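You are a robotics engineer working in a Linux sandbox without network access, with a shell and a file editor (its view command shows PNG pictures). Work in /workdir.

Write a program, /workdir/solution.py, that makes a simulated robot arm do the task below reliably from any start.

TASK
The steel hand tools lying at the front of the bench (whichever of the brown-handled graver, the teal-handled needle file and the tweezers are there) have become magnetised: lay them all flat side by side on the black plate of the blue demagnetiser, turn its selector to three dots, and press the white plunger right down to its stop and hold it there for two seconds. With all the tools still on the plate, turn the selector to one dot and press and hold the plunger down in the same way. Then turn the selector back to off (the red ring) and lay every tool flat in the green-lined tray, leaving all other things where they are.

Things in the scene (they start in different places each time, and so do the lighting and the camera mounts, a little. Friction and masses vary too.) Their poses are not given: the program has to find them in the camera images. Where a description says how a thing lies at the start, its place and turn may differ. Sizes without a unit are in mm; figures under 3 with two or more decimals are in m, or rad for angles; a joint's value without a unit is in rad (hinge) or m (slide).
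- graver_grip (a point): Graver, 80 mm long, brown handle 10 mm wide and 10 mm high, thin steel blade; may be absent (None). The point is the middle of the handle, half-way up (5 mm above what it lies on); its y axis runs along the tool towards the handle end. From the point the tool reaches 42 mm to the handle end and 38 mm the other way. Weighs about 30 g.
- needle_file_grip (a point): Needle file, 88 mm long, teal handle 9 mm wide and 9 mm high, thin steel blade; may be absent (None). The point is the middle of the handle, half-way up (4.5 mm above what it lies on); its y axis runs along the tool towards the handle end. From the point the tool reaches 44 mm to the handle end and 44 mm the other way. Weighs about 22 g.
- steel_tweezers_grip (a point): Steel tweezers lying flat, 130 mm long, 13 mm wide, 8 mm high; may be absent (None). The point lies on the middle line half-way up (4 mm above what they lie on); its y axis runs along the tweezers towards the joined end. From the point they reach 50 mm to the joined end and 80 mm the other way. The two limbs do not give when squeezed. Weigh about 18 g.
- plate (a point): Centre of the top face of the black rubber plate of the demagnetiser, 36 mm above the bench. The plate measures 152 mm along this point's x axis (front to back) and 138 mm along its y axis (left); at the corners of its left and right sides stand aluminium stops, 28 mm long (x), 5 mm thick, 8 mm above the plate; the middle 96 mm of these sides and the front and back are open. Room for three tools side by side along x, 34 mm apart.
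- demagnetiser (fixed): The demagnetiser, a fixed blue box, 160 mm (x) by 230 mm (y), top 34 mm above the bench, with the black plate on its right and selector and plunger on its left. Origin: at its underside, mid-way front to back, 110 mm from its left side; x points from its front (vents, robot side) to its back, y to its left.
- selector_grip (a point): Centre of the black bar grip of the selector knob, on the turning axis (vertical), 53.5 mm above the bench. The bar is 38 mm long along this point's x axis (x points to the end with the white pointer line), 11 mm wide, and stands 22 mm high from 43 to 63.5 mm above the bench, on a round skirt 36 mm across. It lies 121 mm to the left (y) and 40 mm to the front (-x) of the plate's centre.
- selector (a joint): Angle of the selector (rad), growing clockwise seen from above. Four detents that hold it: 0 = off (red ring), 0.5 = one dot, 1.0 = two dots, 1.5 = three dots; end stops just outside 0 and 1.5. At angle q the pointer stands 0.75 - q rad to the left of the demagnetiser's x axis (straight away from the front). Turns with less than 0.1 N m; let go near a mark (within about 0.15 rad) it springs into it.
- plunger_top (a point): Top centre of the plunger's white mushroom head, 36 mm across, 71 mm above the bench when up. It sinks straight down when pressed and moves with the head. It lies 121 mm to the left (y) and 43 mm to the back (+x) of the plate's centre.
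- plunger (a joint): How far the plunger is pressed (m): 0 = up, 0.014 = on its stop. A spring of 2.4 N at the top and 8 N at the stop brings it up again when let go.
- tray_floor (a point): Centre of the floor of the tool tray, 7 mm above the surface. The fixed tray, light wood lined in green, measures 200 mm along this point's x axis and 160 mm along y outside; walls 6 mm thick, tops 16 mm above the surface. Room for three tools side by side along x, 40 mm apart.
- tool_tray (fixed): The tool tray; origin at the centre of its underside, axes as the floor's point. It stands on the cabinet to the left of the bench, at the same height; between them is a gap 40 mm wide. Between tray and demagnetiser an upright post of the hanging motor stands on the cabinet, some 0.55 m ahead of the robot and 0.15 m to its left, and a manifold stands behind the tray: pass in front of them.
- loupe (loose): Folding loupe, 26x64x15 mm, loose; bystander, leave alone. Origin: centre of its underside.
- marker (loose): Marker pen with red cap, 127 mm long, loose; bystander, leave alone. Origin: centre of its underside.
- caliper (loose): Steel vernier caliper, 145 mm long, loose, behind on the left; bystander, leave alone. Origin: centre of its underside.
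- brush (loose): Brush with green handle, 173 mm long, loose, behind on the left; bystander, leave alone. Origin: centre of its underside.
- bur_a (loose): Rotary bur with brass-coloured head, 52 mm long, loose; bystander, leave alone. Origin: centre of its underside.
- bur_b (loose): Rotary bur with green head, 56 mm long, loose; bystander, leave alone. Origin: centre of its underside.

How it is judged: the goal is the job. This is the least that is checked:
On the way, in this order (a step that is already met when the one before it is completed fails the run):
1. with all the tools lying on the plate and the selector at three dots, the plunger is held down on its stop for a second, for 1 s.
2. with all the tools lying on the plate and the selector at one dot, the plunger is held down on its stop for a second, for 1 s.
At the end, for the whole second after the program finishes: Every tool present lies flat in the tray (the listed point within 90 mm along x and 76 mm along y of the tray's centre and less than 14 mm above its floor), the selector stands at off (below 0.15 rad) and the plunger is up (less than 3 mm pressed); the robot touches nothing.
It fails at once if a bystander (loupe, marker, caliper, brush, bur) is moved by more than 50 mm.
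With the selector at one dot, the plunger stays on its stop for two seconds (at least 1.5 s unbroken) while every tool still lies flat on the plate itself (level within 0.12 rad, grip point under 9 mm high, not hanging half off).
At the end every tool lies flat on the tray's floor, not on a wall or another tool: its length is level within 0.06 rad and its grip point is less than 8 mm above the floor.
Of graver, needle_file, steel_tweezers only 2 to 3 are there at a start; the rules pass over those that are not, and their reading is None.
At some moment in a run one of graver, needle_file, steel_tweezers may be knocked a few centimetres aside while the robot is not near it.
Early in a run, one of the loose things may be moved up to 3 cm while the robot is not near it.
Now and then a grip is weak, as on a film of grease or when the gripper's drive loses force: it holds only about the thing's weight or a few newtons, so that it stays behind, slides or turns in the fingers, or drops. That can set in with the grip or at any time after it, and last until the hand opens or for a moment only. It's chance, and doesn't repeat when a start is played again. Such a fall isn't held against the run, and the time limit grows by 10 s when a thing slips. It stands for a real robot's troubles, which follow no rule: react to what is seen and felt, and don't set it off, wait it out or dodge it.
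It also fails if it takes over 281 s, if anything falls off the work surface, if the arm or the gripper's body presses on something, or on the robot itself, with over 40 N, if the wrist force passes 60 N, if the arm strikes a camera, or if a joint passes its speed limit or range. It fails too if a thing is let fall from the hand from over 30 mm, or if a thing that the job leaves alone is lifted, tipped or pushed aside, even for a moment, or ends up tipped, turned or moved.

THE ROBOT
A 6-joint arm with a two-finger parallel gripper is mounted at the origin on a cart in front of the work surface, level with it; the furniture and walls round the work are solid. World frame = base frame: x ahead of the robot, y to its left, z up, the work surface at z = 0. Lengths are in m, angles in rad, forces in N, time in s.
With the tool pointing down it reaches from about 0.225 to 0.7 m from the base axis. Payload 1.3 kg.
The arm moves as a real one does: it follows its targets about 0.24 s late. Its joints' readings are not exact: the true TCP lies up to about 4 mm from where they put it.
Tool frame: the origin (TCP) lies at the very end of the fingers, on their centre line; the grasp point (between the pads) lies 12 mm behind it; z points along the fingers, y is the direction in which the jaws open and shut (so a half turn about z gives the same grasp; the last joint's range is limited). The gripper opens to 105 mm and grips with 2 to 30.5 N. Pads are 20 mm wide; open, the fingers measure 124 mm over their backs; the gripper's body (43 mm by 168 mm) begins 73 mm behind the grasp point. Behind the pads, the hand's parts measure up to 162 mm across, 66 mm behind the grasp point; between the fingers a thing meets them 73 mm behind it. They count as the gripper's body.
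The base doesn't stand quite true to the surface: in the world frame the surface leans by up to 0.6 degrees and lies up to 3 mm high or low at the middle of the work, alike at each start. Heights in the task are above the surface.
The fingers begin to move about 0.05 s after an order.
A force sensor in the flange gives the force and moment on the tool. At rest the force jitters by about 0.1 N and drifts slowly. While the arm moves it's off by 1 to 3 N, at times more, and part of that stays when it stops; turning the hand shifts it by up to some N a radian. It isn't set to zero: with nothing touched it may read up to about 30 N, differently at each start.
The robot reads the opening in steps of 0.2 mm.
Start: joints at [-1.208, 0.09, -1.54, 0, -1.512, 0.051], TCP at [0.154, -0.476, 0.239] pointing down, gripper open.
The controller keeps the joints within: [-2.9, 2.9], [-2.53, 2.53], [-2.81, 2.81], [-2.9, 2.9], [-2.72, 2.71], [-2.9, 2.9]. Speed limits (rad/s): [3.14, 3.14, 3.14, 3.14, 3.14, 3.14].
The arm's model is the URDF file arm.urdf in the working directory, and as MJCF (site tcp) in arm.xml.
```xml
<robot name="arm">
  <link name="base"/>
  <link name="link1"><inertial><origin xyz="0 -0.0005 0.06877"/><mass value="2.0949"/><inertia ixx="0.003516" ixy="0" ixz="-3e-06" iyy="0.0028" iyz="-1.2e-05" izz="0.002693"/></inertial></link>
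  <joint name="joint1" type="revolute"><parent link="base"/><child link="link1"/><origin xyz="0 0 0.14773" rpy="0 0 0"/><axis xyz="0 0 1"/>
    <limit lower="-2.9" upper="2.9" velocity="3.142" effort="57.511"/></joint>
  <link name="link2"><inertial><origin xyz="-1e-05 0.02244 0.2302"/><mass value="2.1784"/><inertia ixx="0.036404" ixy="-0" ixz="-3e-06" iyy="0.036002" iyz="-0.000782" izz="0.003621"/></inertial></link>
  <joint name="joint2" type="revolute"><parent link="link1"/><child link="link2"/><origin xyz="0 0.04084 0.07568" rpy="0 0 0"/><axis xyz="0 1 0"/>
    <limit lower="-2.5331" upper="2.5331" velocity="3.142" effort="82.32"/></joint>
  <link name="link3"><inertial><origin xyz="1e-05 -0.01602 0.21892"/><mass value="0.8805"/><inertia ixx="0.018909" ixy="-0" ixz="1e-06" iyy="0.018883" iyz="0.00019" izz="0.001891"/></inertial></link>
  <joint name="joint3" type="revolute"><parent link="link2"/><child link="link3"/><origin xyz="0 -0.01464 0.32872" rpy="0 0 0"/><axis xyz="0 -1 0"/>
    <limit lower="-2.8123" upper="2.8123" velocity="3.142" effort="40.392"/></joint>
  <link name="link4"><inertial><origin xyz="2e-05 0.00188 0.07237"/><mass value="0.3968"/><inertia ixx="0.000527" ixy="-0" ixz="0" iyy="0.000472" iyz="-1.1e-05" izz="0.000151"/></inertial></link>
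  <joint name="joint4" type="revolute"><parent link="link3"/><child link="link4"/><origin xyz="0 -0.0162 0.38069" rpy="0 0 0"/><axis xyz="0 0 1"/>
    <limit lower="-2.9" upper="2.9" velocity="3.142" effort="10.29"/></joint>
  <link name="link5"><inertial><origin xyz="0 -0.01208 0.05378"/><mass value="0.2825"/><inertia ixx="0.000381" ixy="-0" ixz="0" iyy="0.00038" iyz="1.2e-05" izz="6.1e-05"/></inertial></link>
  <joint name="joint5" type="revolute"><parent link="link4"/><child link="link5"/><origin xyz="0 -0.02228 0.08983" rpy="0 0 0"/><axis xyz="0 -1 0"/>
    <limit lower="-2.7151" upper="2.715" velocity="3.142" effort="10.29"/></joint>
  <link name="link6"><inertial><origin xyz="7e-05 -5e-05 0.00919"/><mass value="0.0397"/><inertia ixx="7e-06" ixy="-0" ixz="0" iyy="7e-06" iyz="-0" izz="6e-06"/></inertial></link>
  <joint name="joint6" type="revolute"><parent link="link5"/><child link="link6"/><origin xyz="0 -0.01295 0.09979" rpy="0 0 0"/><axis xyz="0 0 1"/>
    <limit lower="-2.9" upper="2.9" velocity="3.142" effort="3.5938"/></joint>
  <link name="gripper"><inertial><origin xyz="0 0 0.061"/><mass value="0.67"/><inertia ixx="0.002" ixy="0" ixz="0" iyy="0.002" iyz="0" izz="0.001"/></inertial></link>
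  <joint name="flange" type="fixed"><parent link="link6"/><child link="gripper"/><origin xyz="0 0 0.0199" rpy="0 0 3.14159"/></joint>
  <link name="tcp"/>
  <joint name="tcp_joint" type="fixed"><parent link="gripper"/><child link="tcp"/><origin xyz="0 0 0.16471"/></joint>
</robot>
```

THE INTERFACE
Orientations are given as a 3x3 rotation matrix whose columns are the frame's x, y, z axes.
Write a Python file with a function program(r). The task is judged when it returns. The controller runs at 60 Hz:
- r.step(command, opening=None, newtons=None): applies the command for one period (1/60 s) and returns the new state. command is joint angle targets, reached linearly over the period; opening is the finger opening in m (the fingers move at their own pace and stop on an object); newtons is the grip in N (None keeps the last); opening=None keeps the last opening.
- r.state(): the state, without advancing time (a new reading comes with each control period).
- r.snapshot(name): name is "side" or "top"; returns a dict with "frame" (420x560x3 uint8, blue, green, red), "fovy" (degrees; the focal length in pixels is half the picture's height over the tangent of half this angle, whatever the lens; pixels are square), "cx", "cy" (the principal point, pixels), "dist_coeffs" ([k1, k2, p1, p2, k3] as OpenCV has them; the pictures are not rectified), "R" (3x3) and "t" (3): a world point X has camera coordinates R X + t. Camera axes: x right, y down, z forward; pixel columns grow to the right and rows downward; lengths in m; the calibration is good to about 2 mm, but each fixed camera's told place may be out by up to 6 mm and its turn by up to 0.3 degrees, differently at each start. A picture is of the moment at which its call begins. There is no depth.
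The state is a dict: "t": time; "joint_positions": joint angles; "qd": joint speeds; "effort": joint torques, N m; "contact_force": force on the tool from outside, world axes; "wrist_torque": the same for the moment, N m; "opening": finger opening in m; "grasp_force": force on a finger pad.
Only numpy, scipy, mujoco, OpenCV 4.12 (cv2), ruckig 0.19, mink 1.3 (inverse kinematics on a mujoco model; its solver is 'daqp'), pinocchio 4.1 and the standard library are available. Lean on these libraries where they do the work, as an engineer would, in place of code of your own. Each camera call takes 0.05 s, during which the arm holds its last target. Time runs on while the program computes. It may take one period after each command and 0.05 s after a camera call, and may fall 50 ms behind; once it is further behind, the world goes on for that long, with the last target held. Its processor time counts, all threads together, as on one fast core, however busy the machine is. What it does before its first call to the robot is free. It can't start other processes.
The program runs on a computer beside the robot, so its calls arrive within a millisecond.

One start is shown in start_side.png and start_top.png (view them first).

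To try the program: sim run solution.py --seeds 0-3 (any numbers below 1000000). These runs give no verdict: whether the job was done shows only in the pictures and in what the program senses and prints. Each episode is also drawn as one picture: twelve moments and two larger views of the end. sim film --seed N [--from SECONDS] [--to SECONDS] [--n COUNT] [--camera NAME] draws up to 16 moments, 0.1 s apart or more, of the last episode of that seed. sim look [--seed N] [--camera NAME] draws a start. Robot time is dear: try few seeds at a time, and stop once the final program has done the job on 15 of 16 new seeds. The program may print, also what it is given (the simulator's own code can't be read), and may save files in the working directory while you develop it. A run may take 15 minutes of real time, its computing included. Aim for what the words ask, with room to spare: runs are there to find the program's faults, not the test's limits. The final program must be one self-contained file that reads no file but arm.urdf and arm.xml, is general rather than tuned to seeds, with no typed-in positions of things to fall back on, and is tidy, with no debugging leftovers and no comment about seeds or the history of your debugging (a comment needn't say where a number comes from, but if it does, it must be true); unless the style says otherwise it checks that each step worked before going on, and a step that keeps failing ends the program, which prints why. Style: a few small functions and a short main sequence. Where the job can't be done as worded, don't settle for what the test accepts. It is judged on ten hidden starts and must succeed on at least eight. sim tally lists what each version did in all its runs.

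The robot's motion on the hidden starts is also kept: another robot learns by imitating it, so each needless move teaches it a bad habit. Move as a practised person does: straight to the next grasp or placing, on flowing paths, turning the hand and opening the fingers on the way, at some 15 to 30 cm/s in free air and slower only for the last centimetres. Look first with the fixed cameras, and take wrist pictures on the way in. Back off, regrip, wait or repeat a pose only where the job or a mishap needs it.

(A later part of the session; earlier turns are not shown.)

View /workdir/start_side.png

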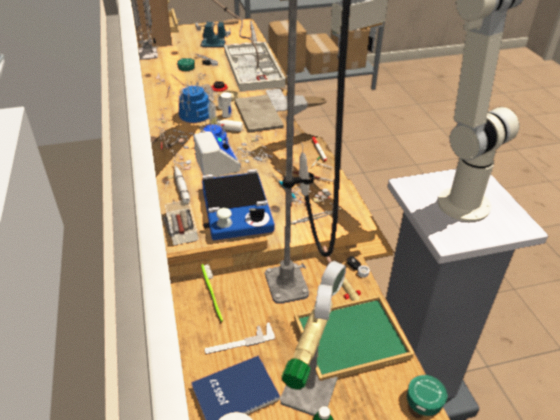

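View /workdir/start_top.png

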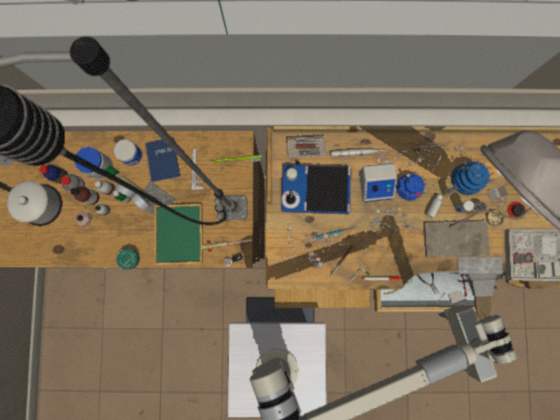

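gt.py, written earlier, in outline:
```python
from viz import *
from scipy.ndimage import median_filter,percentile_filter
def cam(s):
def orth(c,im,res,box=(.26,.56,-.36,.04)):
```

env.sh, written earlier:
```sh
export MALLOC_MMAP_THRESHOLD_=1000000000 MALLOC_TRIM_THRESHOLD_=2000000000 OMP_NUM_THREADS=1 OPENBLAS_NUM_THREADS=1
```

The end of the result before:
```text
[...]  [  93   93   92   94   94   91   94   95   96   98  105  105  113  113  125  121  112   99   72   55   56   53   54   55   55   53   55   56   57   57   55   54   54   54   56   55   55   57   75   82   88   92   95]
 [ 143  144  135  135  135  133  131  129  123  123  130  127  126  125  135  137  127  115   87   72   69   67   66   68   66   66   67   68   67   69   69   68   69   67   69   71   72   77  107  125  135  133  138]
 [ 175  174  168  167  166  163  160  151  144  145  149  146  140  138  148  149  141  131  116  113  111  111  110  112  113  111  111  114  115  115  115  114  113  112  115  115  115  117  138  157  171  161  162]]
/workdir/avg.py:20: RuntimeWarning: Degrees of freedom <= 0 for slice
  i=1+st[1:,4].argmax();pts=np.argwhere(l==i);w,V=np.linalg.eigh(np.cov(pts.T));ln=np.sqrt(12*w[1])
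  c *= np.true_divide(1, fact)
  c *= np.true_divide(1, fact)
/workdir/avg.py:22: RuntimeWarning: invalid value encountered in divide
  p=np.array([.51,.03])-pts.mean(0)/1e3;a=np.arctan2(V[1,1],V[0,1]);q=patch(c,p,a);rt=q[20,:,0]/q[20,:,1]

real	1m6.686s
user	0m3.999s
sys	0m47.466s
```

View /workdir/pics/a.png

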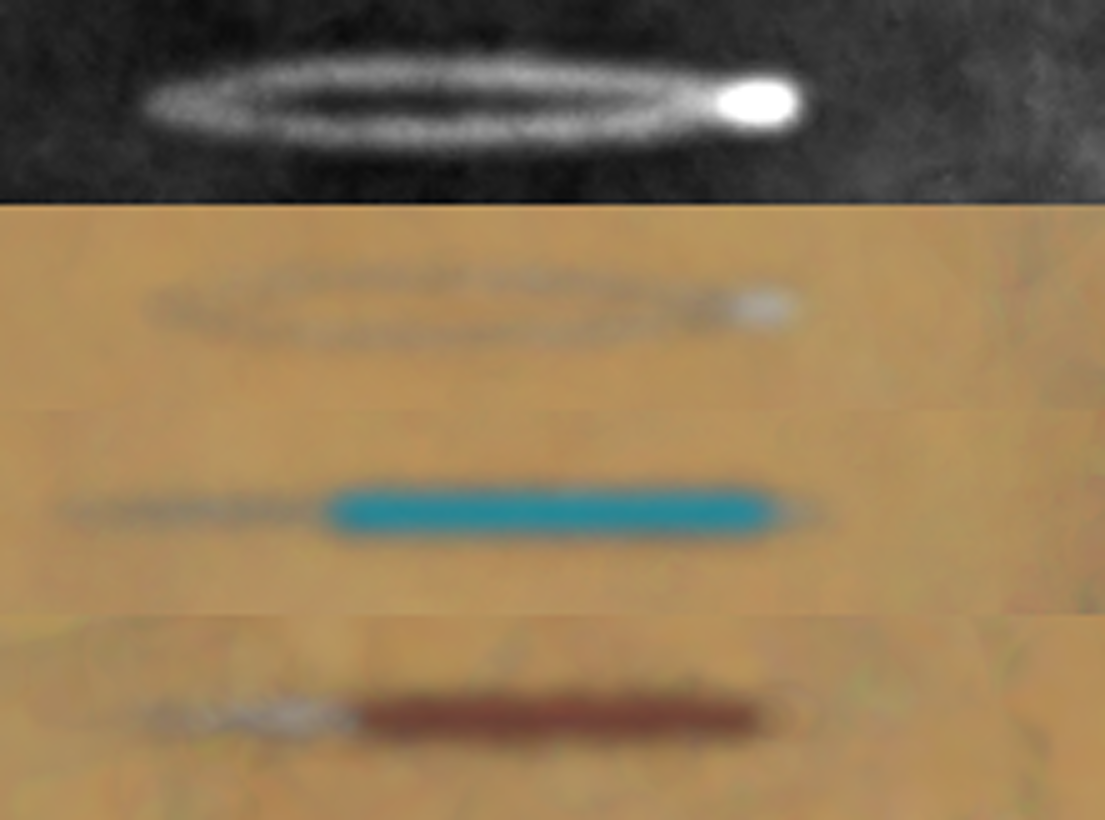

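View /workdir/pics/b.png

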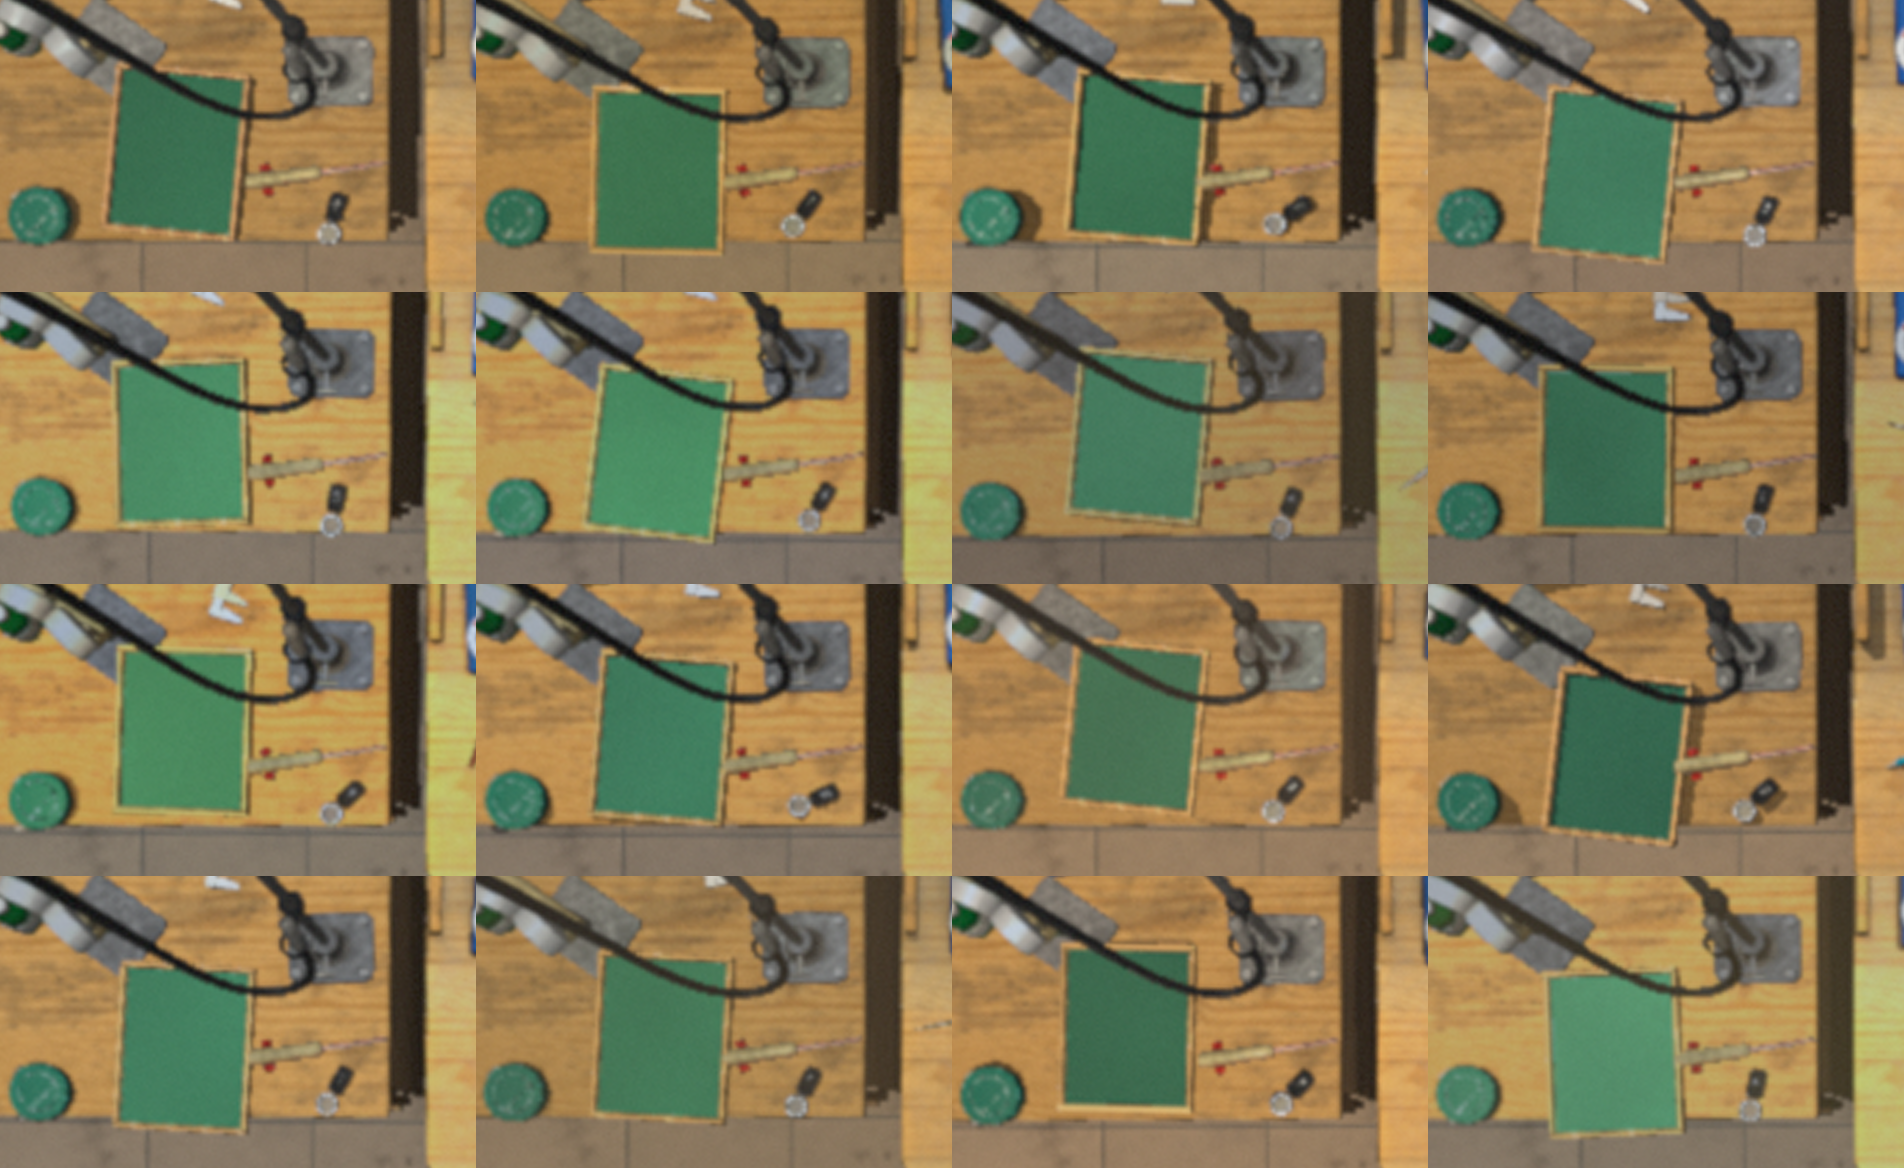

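```bash
cd /workdir; . ./env.sh; cat > tw.py <<'E'
from gt import *
import time,sys,os
cv2.setNumThreads(0)
np.set_printoptions(suppress=True,precision=2,linewidth=220)
gt=np.load('data/gt.npy');absent=[9,11,14,19,41]
def lab(s,h,t):
    k=s%36;f=lambda p:np.array([.56-(p[1]-246*(k//6))/820,.04-(p[0]-328*(k%6))/820]);h,t=f(h),f(t);d=(h-t)/np.linalg.norm(h-t);gt[s,:3]=[*(h-.043*d),np.arctan2(d[1],d[0])]
lab(3,(1193,124),(1112,166));lab(6,(179,326),(187,424));lab(26,(795,1058),(855,1135));lab(27,(1158,1067),(1177,1165))
lab(43,(509,361),(590,300));lab(59,(1818,860),(1718,867));lab(63,(1048,1068),(1062,1165));lab(71,(1712,1316),(1711,1415))
if not os.path.exists('data/o.npy'): np.save('data/o.npy',np.array([orth(c,c['frame'],.002,(.24,.56,-.42,.06)) for c in map(cam,range(72))]).astype(np.float16))
O=np.load('data/o.npy')
def feat(s):
    o=O[s].astype(np.float32);b,g,r=cv2.split(o);q=np.minimum(b,r)/g
    bg=cv2.blur(cv2.morphologyEx(cv2.blur(q,(3,3)),cv2.MORPH_OPEN,np.ones((13,13))),(7,7))
    f=q-bg
    m=((b>1.25*r)|(r>1.55*g)&(cv2.medianBlur(g.astype(np.uint8),21)*.75>g)).astype(np.uint8)
    n,l,st,_=cv2.connectedComponentsWithStats(m);m=(m*(st[l,4]>30)).astype(np.uint8)
    f[cv2.dilate(m,np.ones((5,5)))>0]=0;f[:,:12]=0;f[-14:]=0;f[:18]=0
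    return f
U=np.array([-75,-65,-55,-45,-35,-25,-15,-5,5,15,25]);HW=np.interp(U,[-80,-70,-54,-30,0,18,34],[.5,2.5,5,5.8,5,3.5,1.5])
def patches(f,P):
    u,v=np.meshgrid(np.arange(-89,62,2)/1e3,np.arange(-14,15,2)/1e3,indexing='ij');u=u.ravel().astype(np.float32);v=v.ravel().astype(np.float32);P=P.astype(np.float32)
    c,s=np.cos(P[:,2:3]),np.sin(P[:,2:3])
    return cv2.remap(f,(.06-(P[:,1:2]+u*s+v*c))/.002,(.56-(P[:,:1]+u*c-v*s))/.002,1).reshape(len(P),76,15)
def scan(f,prm):
    best=[]
    for a in np.radians(np.arange(0,180,2.5)):
        c,s=np.cos(a),np.sin(a);N=140
        M=np.array([[-c,-s,120+N*(c+s)],[s,-c,80+N*(c-s)]]) # rows u, cols v
        w=cv2.warpAffine(f,M,(2*N+1,2*N+1),flags=1|16)
        for sg,sc in prm(w):
            _,m,_,(j,i)=cv2.minMaxLoc(sc);x,y=M@[j+8,i+45,1];best.append([.56-y*.002,.06-x*.002,a+(sg<0)*np.pi,m])
    b=np.array(best);return b[np.argsort(-b[:,3])]
def mk(A=1,B=1,C=.3,E=2.5,sat=.07,rs=.04,lo=-.02,L=5,D=0):
  def prm(w):
    n=len(w);at=lambda m,u,v:m[45+int(round(u/2)):n-45+int(round(u/2)),8+int(round(v/2)):n-8+int(round(v/2))]
    g=cv2.blur(w,(1,L));on=np.clip(g/sat,0,1);rid=np.clip(cv2.filter2D(g,-1,np.float32([[-.25,-.25,0,1,0,-.25,-.25]])),lo,rs)/rs
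    limb=A*on+B*rid-D*np.clip(g/.1-2,0,1);head=np.clip(g/.22,0,1)*2+rid
    for sg in(1,-1):
        sc=E*at(head,sg*42,0)
        for u,h in zip(U,HW):
            for k in(1,-1): sc+=at(limb,sg*u,k*h)
        fl=cv2.blur(on,(1,55));sc-=C*11*(at(fl,-sg*25,12)+at(fl,-sg*25,-12))
        yield sg,sc/(22*(A+B)+3*E)
  return prm
def ev(prm,seeds,show=False):
    R=[]
    for s in seeds:
        b=scan(feat(s),prm);ok=(np.linalg.norm(b[:,:2]-gt[s,:2],axis=1)<.012)&(np.cos(b[:,2]-gt[s,2])>.99)&(s not in absent)
        near=(np.linalg.norm(b[:,:2]-gt[s,:2],axis=1)<.07)&(abs(np.cos(b[:,2]-gt[s,2]))>.96)&(s not in absent)
        R.append([s,b[ok,3].max(initial=0),b[near&~ok,3].max(initial=0),b[~near,3].max()])
    R=np.array(R);p=R[:,1]>0
    if show:print(R[np.argsort(R[:,1]-R[:,3])][:32])
    print('margin',np.sort((R[:,1]-R[:,3])[p])[:6],'near',np.sort((R[:,1]-R[:,2])[p])[:4],'true',np.sort(R[p,1])[:6],'false',np.sort(R[:,3])[-4:]);return R
if __name__=='__main__':
    t=time.time();ev(mk(),range(72),True);print(time.time()-t)
E
time python3 tw.py
```

```text
[[ 9.    0.    0.    0.72]
 [11.    0.    0.    0.72]
 [14.    0.    0.    0.68]
 [41.    0.    0.    0.67]
 [19.    0.    0.    0.64]
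 [32.    0.66  0.66  0.73]
 [68.    0.75  0.67  0.79]
 [64.    0.6   0.64  0.63]
 [27.    0.69  0.83  0.71]
 [47.    0.69  0.69  0.69]
 [46.    0.7   0.64  0.71]
 [37.    0.65  0.65  0.65]
 [45.    0.8   0.72  0.77]
 [71.    0.7   0.62  0.67]
 [58.    0.71  0.62  0.66]
 [44.    0.79  0.73  0.73]
 [ 6.    0.64  0.53  0.58]
 [12.    0.78  0.66  0.72]
 [54.    0.74  0.64  0.67]
 [53.    0.73  0.67  0.67]
 [ 2.    0.73  0.63  0.65]
 [ 3.    0.71  0.68  0.63]
 [56.    0.83  0.74  0.74]
 [40.    0.8   0.73  0.71]
 [55.    0.74  0.66  0.66]
 [24.    0.71  0.61  0.62]
 [21.    0.77  0.77  0.68]
 [49.    0.78  0.68  0.68]
 [ 7.    0.83  0.8   0.73]
 [34.    0.76  0.66  0.66]
 [17.    0.78  0.64  0.68]
 [10.    0.85  0.8   0.74]]
margin [-0.06 -0.03 -0.03 -0.01 -0.01 -0.  ] near [-0.13 -0.09 -0.04 -0.  ] true [0.6  0.64 0.65 0.66 0.69 0.69] false [0.74 0.76 0.77 0.79]
41.32217264175415

real	0m46.155s
user	0m23.840s
sys	0m2.928s
```

```bash
cd /workdir; . ./env.sh; cat > tw2.py <<'E'
from tw import *
ims=[]
for s in (9,11,32,68,64,27,46,37):
    c=cam(s);im=c['frame'];im=im+1.5*(im-cv2.GaussianBlur(im,(0,0),.8))
    q=im[...,0]/im[...,1];th=cv2.morphologyEx(q,cv2.MORPH_TOPHAT,np.ones((3,3)))
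    box=(.3,.52,-.26,-.04)
    a=np.clip((orth(c,im,.0007,box)-60)*1.8,0,255).astype(np.uint8);b=scan(feat(s),mk())
    r=np.log(im[...,2]);r=cv2.morphologyEx(r,cv2.MORPH_BLACKHAT,np.ones((3,3)))
    for p,col in((b[0],(0,0,255)),(gt[s],(255,0,0))):
        for u in(.058,-.088):cv2.circle(a,(int((-.04-p[1]-u*np.sin(p[2]))/.0007),int((.52-p[0]-u*np.cos(p[2]))/.0007)),5 if u>0 else 2,col,-1)
    ims+=[a]+[cv2.cvtColor(np.clip(orth(c,x,.0007,box)*1300,0,255).astype(np.uint8),8) for x in(th,r)]
cv2.imwrite('pics/a.png',grid(ims,6))
E
python3 tw2.py
```

View /workdir/pics/a.png

```text
/workdir/tw2.py:8: RuntimeWarning: invalid value encountered in log
  r=np.log(im[...,2]);r=cv2.morphologyEx(r,cv2.MORPH_BLACKHAT,np.ones((3,3)))
/workdir/tw2.py:11: RuntimeWarning: invalid value encountered in cast
  ims+=[a]+[cv2.cvtColor(np.clip(orth(c,x,.0007,box)*1300,0,255).astype(np.uint8),8) for x in(th,r)]
```

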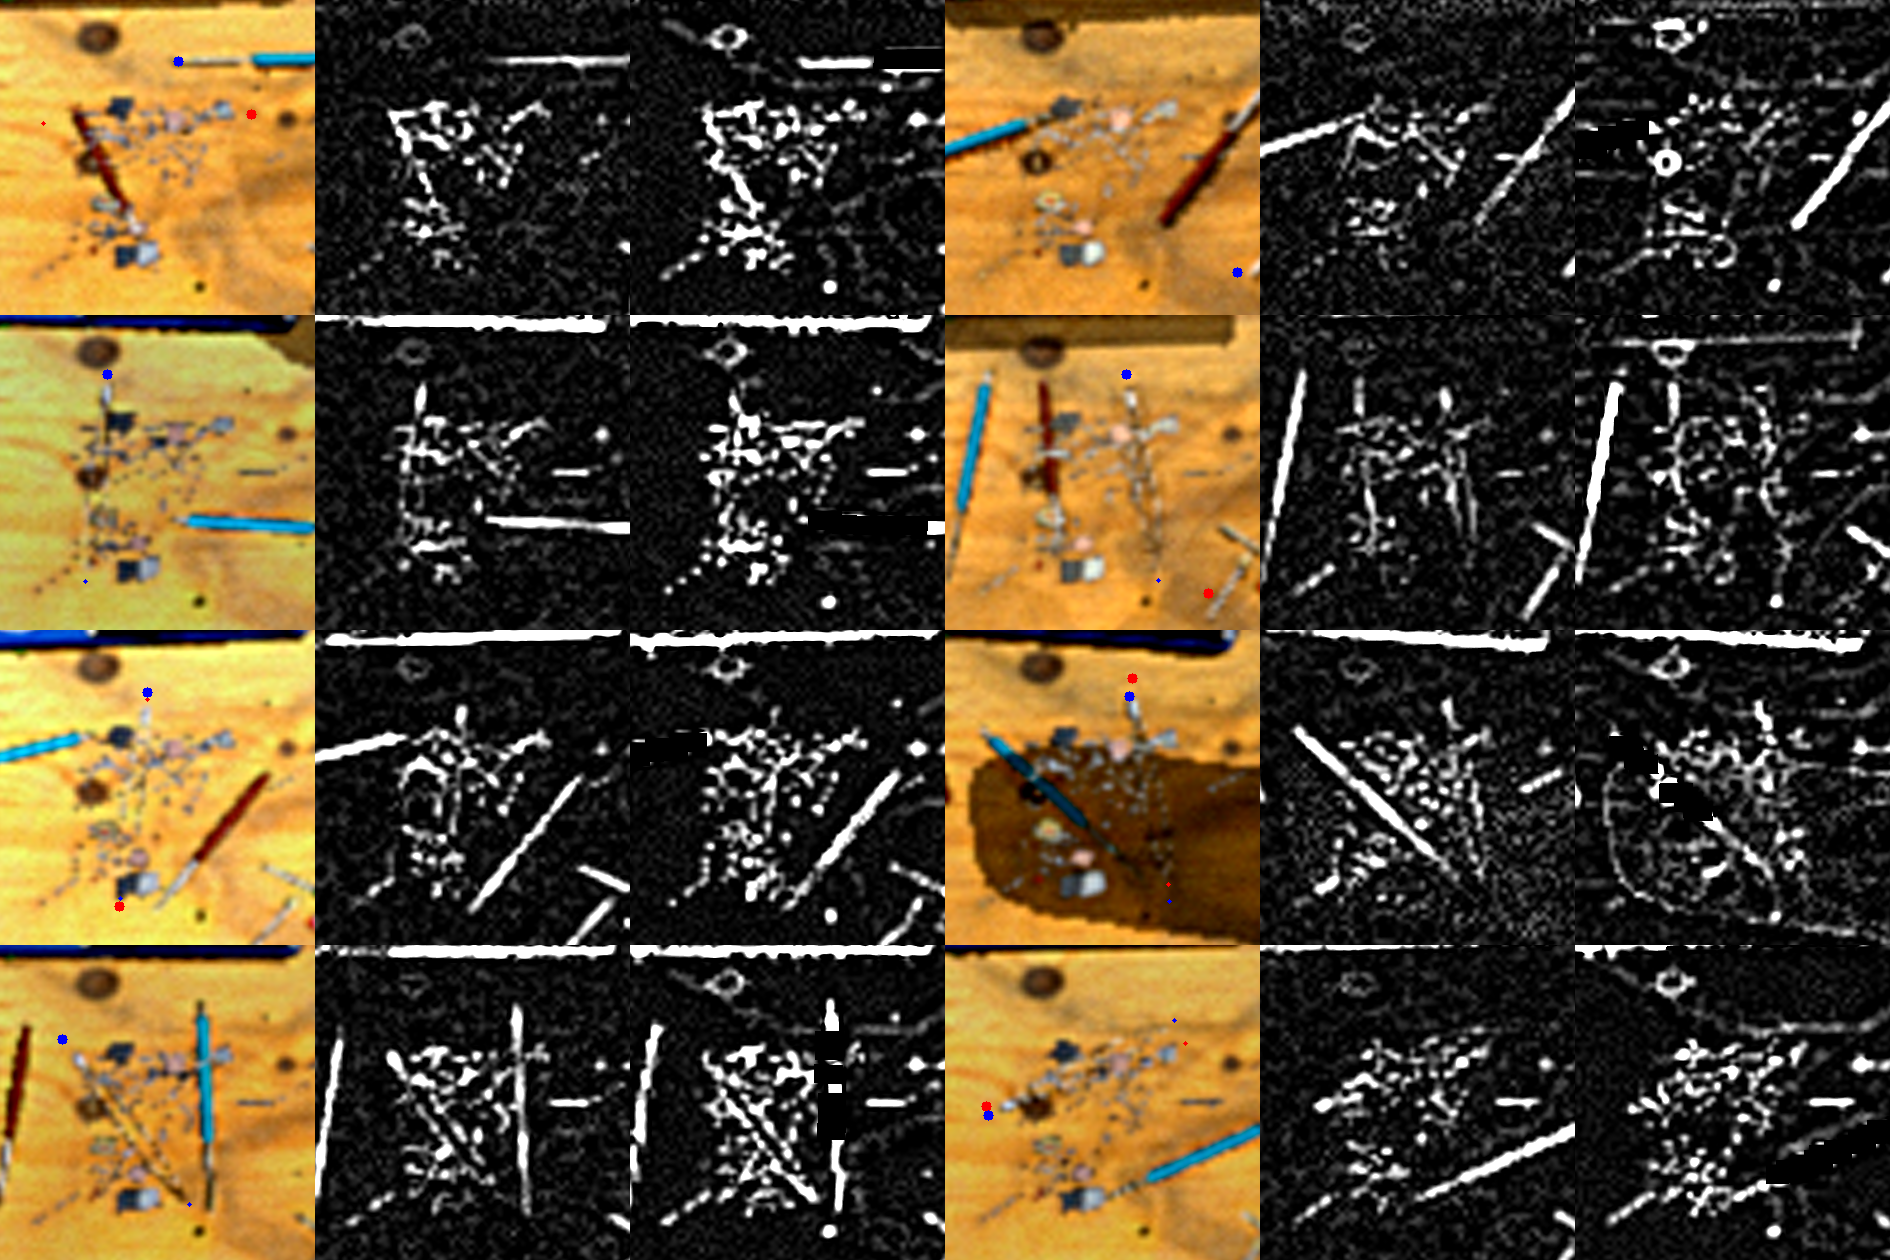

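```bash
cd /workdir; . ./env.sh; cat > tw3.py <<'E'
from tw import *
BOX=(.24,.56,-.42,.06)
ramp=lambda x,a,b:np.clip((x-a)/(b-a),0,1)
def samp(f,P,u,v):
    u,v=np.broadcast_arrays(np.float32(u),np.float32(v));sh=u.shape;u=u.ravel();v=v.ravel();P=np.float32(P)
    c,s=np.cos(P[:,2:3]),np.sin(P[:,2:3])
    return np.vstack([cv2.remap(f,60-(P[k,1:2]*1000+u*s[k]+v*c[k]),560-(P[k,:1]*1000+u*c[k]-v*s[k]),1) for k in(slice(i,i+5000) for i in range(0,len(P),5000))]).reshape(len(P),*sh)
def maps(s):
    c=cam(s);im=c['frame'];b,g,r=cv2.split(im+5)
    teal=ramp((g-r)/g,.05,.4)*ramp(b/g,.8,.95)*ramp(b/g,1.5,1.3);brown=ramp((r+b-2*g)/r,.07,.2)*ramp(r/g,2.6,2.1)*ramp(r/g,1.2,1.4)
    im=im+1.0*(im-cv2.GaussianBlur(im,(0,0),.8));b,g,r=cv2.split(np.maximum(im,5))
    q=np.minimum(b,r)/g;q-=cv2.blur(cv2.morphologyEx(cv2.blur(q,(3,3)),cv2.MORPH_OPEN,np.ones((7,7))),(3,3))
    br=b/cv2.medianBlur(np.uint8(np.clip(g,1,255)),9)
    return [orth(c,x,.001,BOX) for x in(q,teal,brown,br,np.log(r))]
def props(f,th,step,da,back=0):
    ij=np.argwhere(f[::step,::step]>th)*step;a=np.radians(np.arange(0,360,da));p=np.array([.56,.06])-ij/1e3
    p=p[(p[:,0]<.515)&(p[:,0]>.27)&(p[:,1]<.03)]
    P=np.c_[np.repeat(p,len(a),0),np.tile(a,len(p))];P[:,0]-=back*np.cos(P[:,2]);P[:,1]-=back*np.sin(P[:,2]);return P
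NB=np.array(np.meshgrid(*[[0,-1,1]]*3)).reshape(3,-1).T*[.001,.001,.015]
def refine(fn,P):
    for k in(2,2,1,1,.5):
        Q=P[:,None]+k*NB;sc=fn(Q.reshape(-1,3)).reshape(len(P),-1);P=Q[np.arange(len(P)),sc.argmax(1)]
    return P,sc.max(1)
def hs(f,L):
    def fn(P):
        x=samp(f,P,np.linspace(-L,L,21)[:,None],[-10,-2.5,0,2.5,10]);e=samp(f,P,[-L-6,-L-3,L+3,L+6],0)
        return x[...,1:4].mean((1,2))-x[...,::4].mean((1,2))-.1*e.mean(1)
    return fn
UU=np.arange(-78,29.9,3.);HH=np.interp(UU,[-80,-70,-54,-30,0,18,34],[.5,2.5,5,5.8,5,3.5,1.5])
names='on ridge holes head side end flank gap strong bright valley tip outer minr hmin shine rawon'.split()
def feats(M,P):
    q,_,_,br,lr=M;V=(HH[:,None,None]+np.array([0,4.5,-4.5,8]))*np.array([1,-1])[:,None]
    raw=samp(q,P,UU[:,None,None],V);x=raw.reshape(len(P),9,4,2,4).mean(2);on=ramp(x[...,0],0,.07);rid=np.clip(x[...,0]-(x[...,1]+x[...,2])/2,-.03,.05)/.05
    y=samp(lr,P,UU[:,None,None],V[...,:3]).reshape(len(P),9,4,2,3).mean(2)
    h=samp(q,P,np.array([37,41.5,46,55])[:,None],[0,-7,7]);hd=h[:,:3,0].mean(1);outer=np.clip(x[...,0]-x[...,1],-.03,.06)/.06
    hb=samp(br,P,np.array([39,45])[:,None],[0,-7,7]).mean(1)
    return np.c_[on.mean((1,2)),rid.mean((1,2)),np.sort(on.reshape(len(P),-1))[:,:5].mean(1),ramp(hd,0,.3),ramp(hd-h[:,:3,1:].mean(1).max(1),0,.25),ramp(hd-h[:,3,0],0,.25),
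      ramp(x[...,3],0,.07).mean((1,2)),ramp(x[:,2:6,:,2],0,.1).mean((1,2)),ramp(x[...,0],.15,.3).mean((1,2)),ramp(hb[:,0],.7,1.1),np.clip((y[...,1]+y[...,2])/2-y[...,0],-.04,.04).mean((1,2))/.04,
      ramp(samp(q,P,[-88,-93],0).mean(1),0,.07),outer.mean((1,2)),rid.min(2).mean(1),ramp((h[:,:3,0]-h[:,:3,1:].mean(2)).min(1),0,.2),ramp(hb[:,0]-hb[:,1:].max(1),0,.3),ramp(raw[...,0],0,.05).mean((1,2))]
if __name__=='__main__':
  D=[]
  for s in range(72):
    M=maps(s);q=M[0];hsx=[]
    for f,L in((M[1],43),(M[2],39)):
        P=props(f,.5,4,10);fn=hs(f,L)
        if len(P)==0:hsx.append(0);continue
        P,sc=refine(fn,P[np.argsort(-fn(P))[:5]]);p=P[sc.argmax()];hsx.append(sc.max())
        if sc.max()>.35:
            e=[(int(60-p[1]*1e3-u*np.sin(p[2])),int(560-p[0]*1e3-u*np.cos(p[2]))) for u in(-L,L)];cv2.line(q,*e,0,17)
    q[:40]=0;q[:,:24]=0;q[-26:]=0
    P=props(q,.17,3,2.5,.042);ch=ramp(samp(q,P,UU[::2,None],HH[::2,None]*[1,-1]),0,.06).mean((1,2));P=P[np.argsort(-ch)[:12000]]
    w=np.load('data/w.npy') if os.path.exists('data/w.npy') else np.array([1,1,.3,.1,.3,.1,-.3,0,-.5,.1,0,0,0,0,0,0,0]);fn=lambda P:feats(M,P)@w
    sc=np.concatenate([fn(P[i:i+1500]) for i in range(0,len(P),1500)]);P=P[np.argsort(-sc)[:1500]];_,i=np.unique(np.round(P/[.01,.01,.12]),axis=0,return_index=True);P=P[np.sort(i)[:50]]
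    P,sc=refine(fn,np.vstack([P,gt[s,:3]]))
    ok=(np.linalg.norm(P[:,:2]-gt[s,:2],axis=1)<.008)&(np.cos(P[:,2]-gt[s,2])>.997)&(s not in absent)
    D.append((P,feats(M,P),ok));print(s,np.array(hsx),end='; ')
  pickle.dump(D,open('data/cand.pk','wb'))
E
cat > fit.py <<'E'
from tw3 import *
from scipy.optimize import minimize
from scipy.special import logsumexp
D=pickle.load(open('data/cand.pk','rb'))
def fit(cols,seeds,lam=.004):
    def loss(w):
        L=0;G=2*lam*np.r_[w[:-1],0]
        for s in seeds:
            P,F,ok=D[s]
            if s not in absent and not ok.any():continue
            F=np.c_[F[:,cols],np.ones(len(F))];near=(np.linalg.norm(P[:,:2]-gt[s,:2],axis=1)<.07)&(abs(np.cos(P[:,2]-gt[s,2]))>.96)&(s not in absent)
            Z=np.zeros((1,F.shape[1]));sets=[(Z,F[~near])]
            if ok.any():b=F[ok][[np.argmax(F[ok]@w)]];sets+=[(b,np.vstack([Z,F[~ok]]))]
            for a,n in sets:
                X=np.vstack([a,n]);z=X@w;m=z.max();e=np.exp(z-m);L+=m+np.log(e.sum())-z[0];G=G+e@X/e.sum()-X[0]
        return L+lam*w[:-1]@w[:-1],G
    r=minimize(loss,np.ones(len(cols)+1),jac=True,method='L-BFGS-B');return r.x,r.fun
def rep(cols,w):
    R=[]
    for s,(P,F,ok) in enumerate(D):
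        z=F[:,cols]@w[:-1]+w[-1];near=(np.linalg.norm(P[:,:2]-gt[s,:2],axis=1)<.07)&(abs(np.cos(P[:,2]-gt[s,2]))>.96)&(s not in absent)
        R.append([s,z[ok].max(initial=-99),z[near&~ok].max(initial=-99),z[~near].max()])
    R=np.array(R);print(R[np.argsort(R[:,1]-R[:,2:].max(1))][:16].T,'\n',np.sort(R[:,1])[5:13],np.sort(R[:,3])[-6:])
cols=list(range(len(names)));w,f=fit(cols,range(72));print(f,dict(zip(names,w.round(1).tolist())));rep(cols,w);np.save('data/w.npy',w[:-1])
while len(cols)>5:
    r=[(fit([c for c in cols if c!=k],range(72)),k) for k in cols];(w,f),k=min(r,key=lambda x:x[0][1]);cols.remove(k)
    if len(cols)<11:print(round(f,1),dict(zip([names[c] for c in cols]+['b'],w.round(1).tolist())))
    if len(cols)==8:rep(cols,w)
E
time python3 tw3.py; time python3 fit.py
```

```text
0 [0.87 0.22]; 1 [0.   0.56]; 2 [0.85 0.19]; 3 [0.   0.63]; 4 [0.87 0.36]; 5 [0.   0.52]; 6 [0.69 0.33]; 7 [0.86 0.58]; 8 [0.79 0.37]; 9 [0.88 0.48]; 10 [0.77 0.55]; 11 [0.88 0.82]; 12 [0.   0.58]; 13 [0.77 0.52]; 14 [0.84 0.62]; 15 [0.85 0.28]; 16 [0.87 0.51]; 17 [0.78 0.53]; 18 [0.84 0.57]; 19 [0.77 0.58]; 20 [0.84 0.66]; 21 [0.79 0.42]; 22 [0.   0.69]; 23 [0.74 0.59]; 24 [0.86 0.55]; 25 [0.   0.43]; 26 [0.77 0.54]; 27 [0.79 0.51]; 28 [0.66 0.69]; 29 [0.   0.61]; 30 [0.88 0.59]; 31 [0.83 0.54]; 32 [0.9 0.1]; 33 [0.78 0.63]; 34 [0.81 0.44]; 35 [0.7  0.29]; 36 [0.65 0.56]; 37 [0.86 0.22]; 38 [0.81 0.46]; 39 [0.   0.55]; 40 [0.77 0.53]; 41 [0.76 0.59]; 42 [0.85 0.42]; 43 [0.81 0.43]; 44 [0.77 0.65]; 45 [0.75 0.17]; 46 [0.82 0.44]; 47 [0.83 0.2 ]; 48 [0.79 0.39]; 49 [0.83 0.26]; 50 [0.83 0.71]; 51 [0.7  0.66]; 52 [0.93 0.63]; 53 [0.84 0.25]; 54 [0.   0.58]; 55 [0.84 0.49]; 56 [0.94 0.45]; 57 [0.86 0.58]; 58 [0.62 0.43]; 59 [0.85 0.41]; 60 [0.   0.74]; 61 [0.  0.6]; 62 [0.68 0.65]; 63 [0.72 0.61]; 64 [0.88 0.61]; 65 [0.   0.38]; 66 [0.79 0.57]; 67 [0.8  0.75]; 68 [0.76 0.43]; 69 [0.   0.49]; 70 [0.84 0.39]; 71 [0.07 0.34]; 5.427277484189222 {'on': 2.6, 'ridge': 10.4, 'holes': 4.5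, 'head': 1.0, 'side': 6.3, 'end': 1.8, 'flank': 3.2, 'gap': -11.9, 'strong': -12.1, 'bright': 3.9, 'valley': 2.5, 'tip': -5.4, 'outer': -0.1, 'minr': 9.8, 'hmin': 9.3, 'shine': 7.3, 'rawon': 3.8}
[[ 14.    41.    19.     9.    11.    61.    27.    13.     3.    21.    60.    47.    32.     7.    64.    33.  ]
 [-99.   -99.   -99.   -99.   -99.    16.11  14.05  13.45   1.88   3.07   3.01   2.72   1.15   6.11   2.47  11.48]
 [-99.   -99.   -99.   -99.   -99.    15.28  11.97  10.46  -4.73  -4.25 -11.58 -19.1   -7.82 -18.05 -19.71   2.18]
 [ -5.44  -5.94  -7.72  -8.46  -9.14 -11.43  -4.39  -5.61 -10.3   -7.38  -4.96  -5.79  -7.39  -2.78  -6.81  -9.79]] 
 [1.15 1.88 2.47 2.72 2.9  3.01 3.07 3.64] [-4.39 -4.22 -3.09 -2.78 -2.77 -2.56]
6.0 {'ridge': 11.5, 'holes': 6.9, 'side': 8.1, 'gap': -11.3, 'strong': -12.9, 'valley': 2.8, 'tip': -4.9, 'minr': 9.0, 'hmin': 10.0, 'shine': 9.4, 'b': -37.1}
6.9 {'ridge': 13.0, 'holes': 7.7, 'side': 7.2, 'gap': -11.0, 'strong': -13.0, 'valley': 2.9, 'minr': 8.2, 'hmin': 11.0, 'shine': 9.6, 'b': -39.0}
7.4 {'ridge': 11.9, 'holes': 8.1, 'gap': -10.5, 'strong': -14.7, 'valley': 3.4, 'minr': 7.9, 'hmin': 15.4, 'shine': 8.4, 'b': -35.1}
[[ 41.     9.    14.    19.    11.    61.    27.    13.    47.     3.    32.     5.    52.    34.    64.    21.  ]
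 [-99.   -99.   -99.   -99.   -99.    18.55  12.03  14.26   3.06   0.36   0.59  11.96   9.27   5.51   1.31   4.15]
 [-99.   -99.   -99.   -99.   -99.    18.09  10.15   9.55 -16.63  -7.14  -8.91   4.15   1.13  -9.28 -11.    -5.61]
 [ -5.81  -7.12  -7.18  -7.75  -8.8   -7.46  -2.89  -5.16  -3.24  -6.99  -6.86  -8.08  -8.15  -3.02  -7.81  -6.94]] 
 [0.36 0.59 1.31 1.62 2.39 3.06 4.15 4.68] [-3.24 -3.02 -2.89 -2.83 -1.84 -1.28]
8.3 {'ridge': 18.7, 'holes': 9.0, 'gap': -9.6, 'strong': -14.5, 'valley': 3.4, 'hmin': 13.5, 'shine': 7.8, 'b': -34.4}
10.2 {'ridge': 20.0, 'holes': 8.2, 'gap': -8.9, 'strong': -14.7, 'hmin': 14.4, 'shine': 9.2, 'b': -36.5}
12.5 {'ridge': 21.4, 'holes': 7.5, 'gap': -12.9, 'hmin': 16.4, 'shine': 11.9, 'b': -41.3}

real	0m25.535s
user	0m24.431s
sys	0m1.025s

real	1m12.590s
user	1m12.324s
sys	0m0.141s
```

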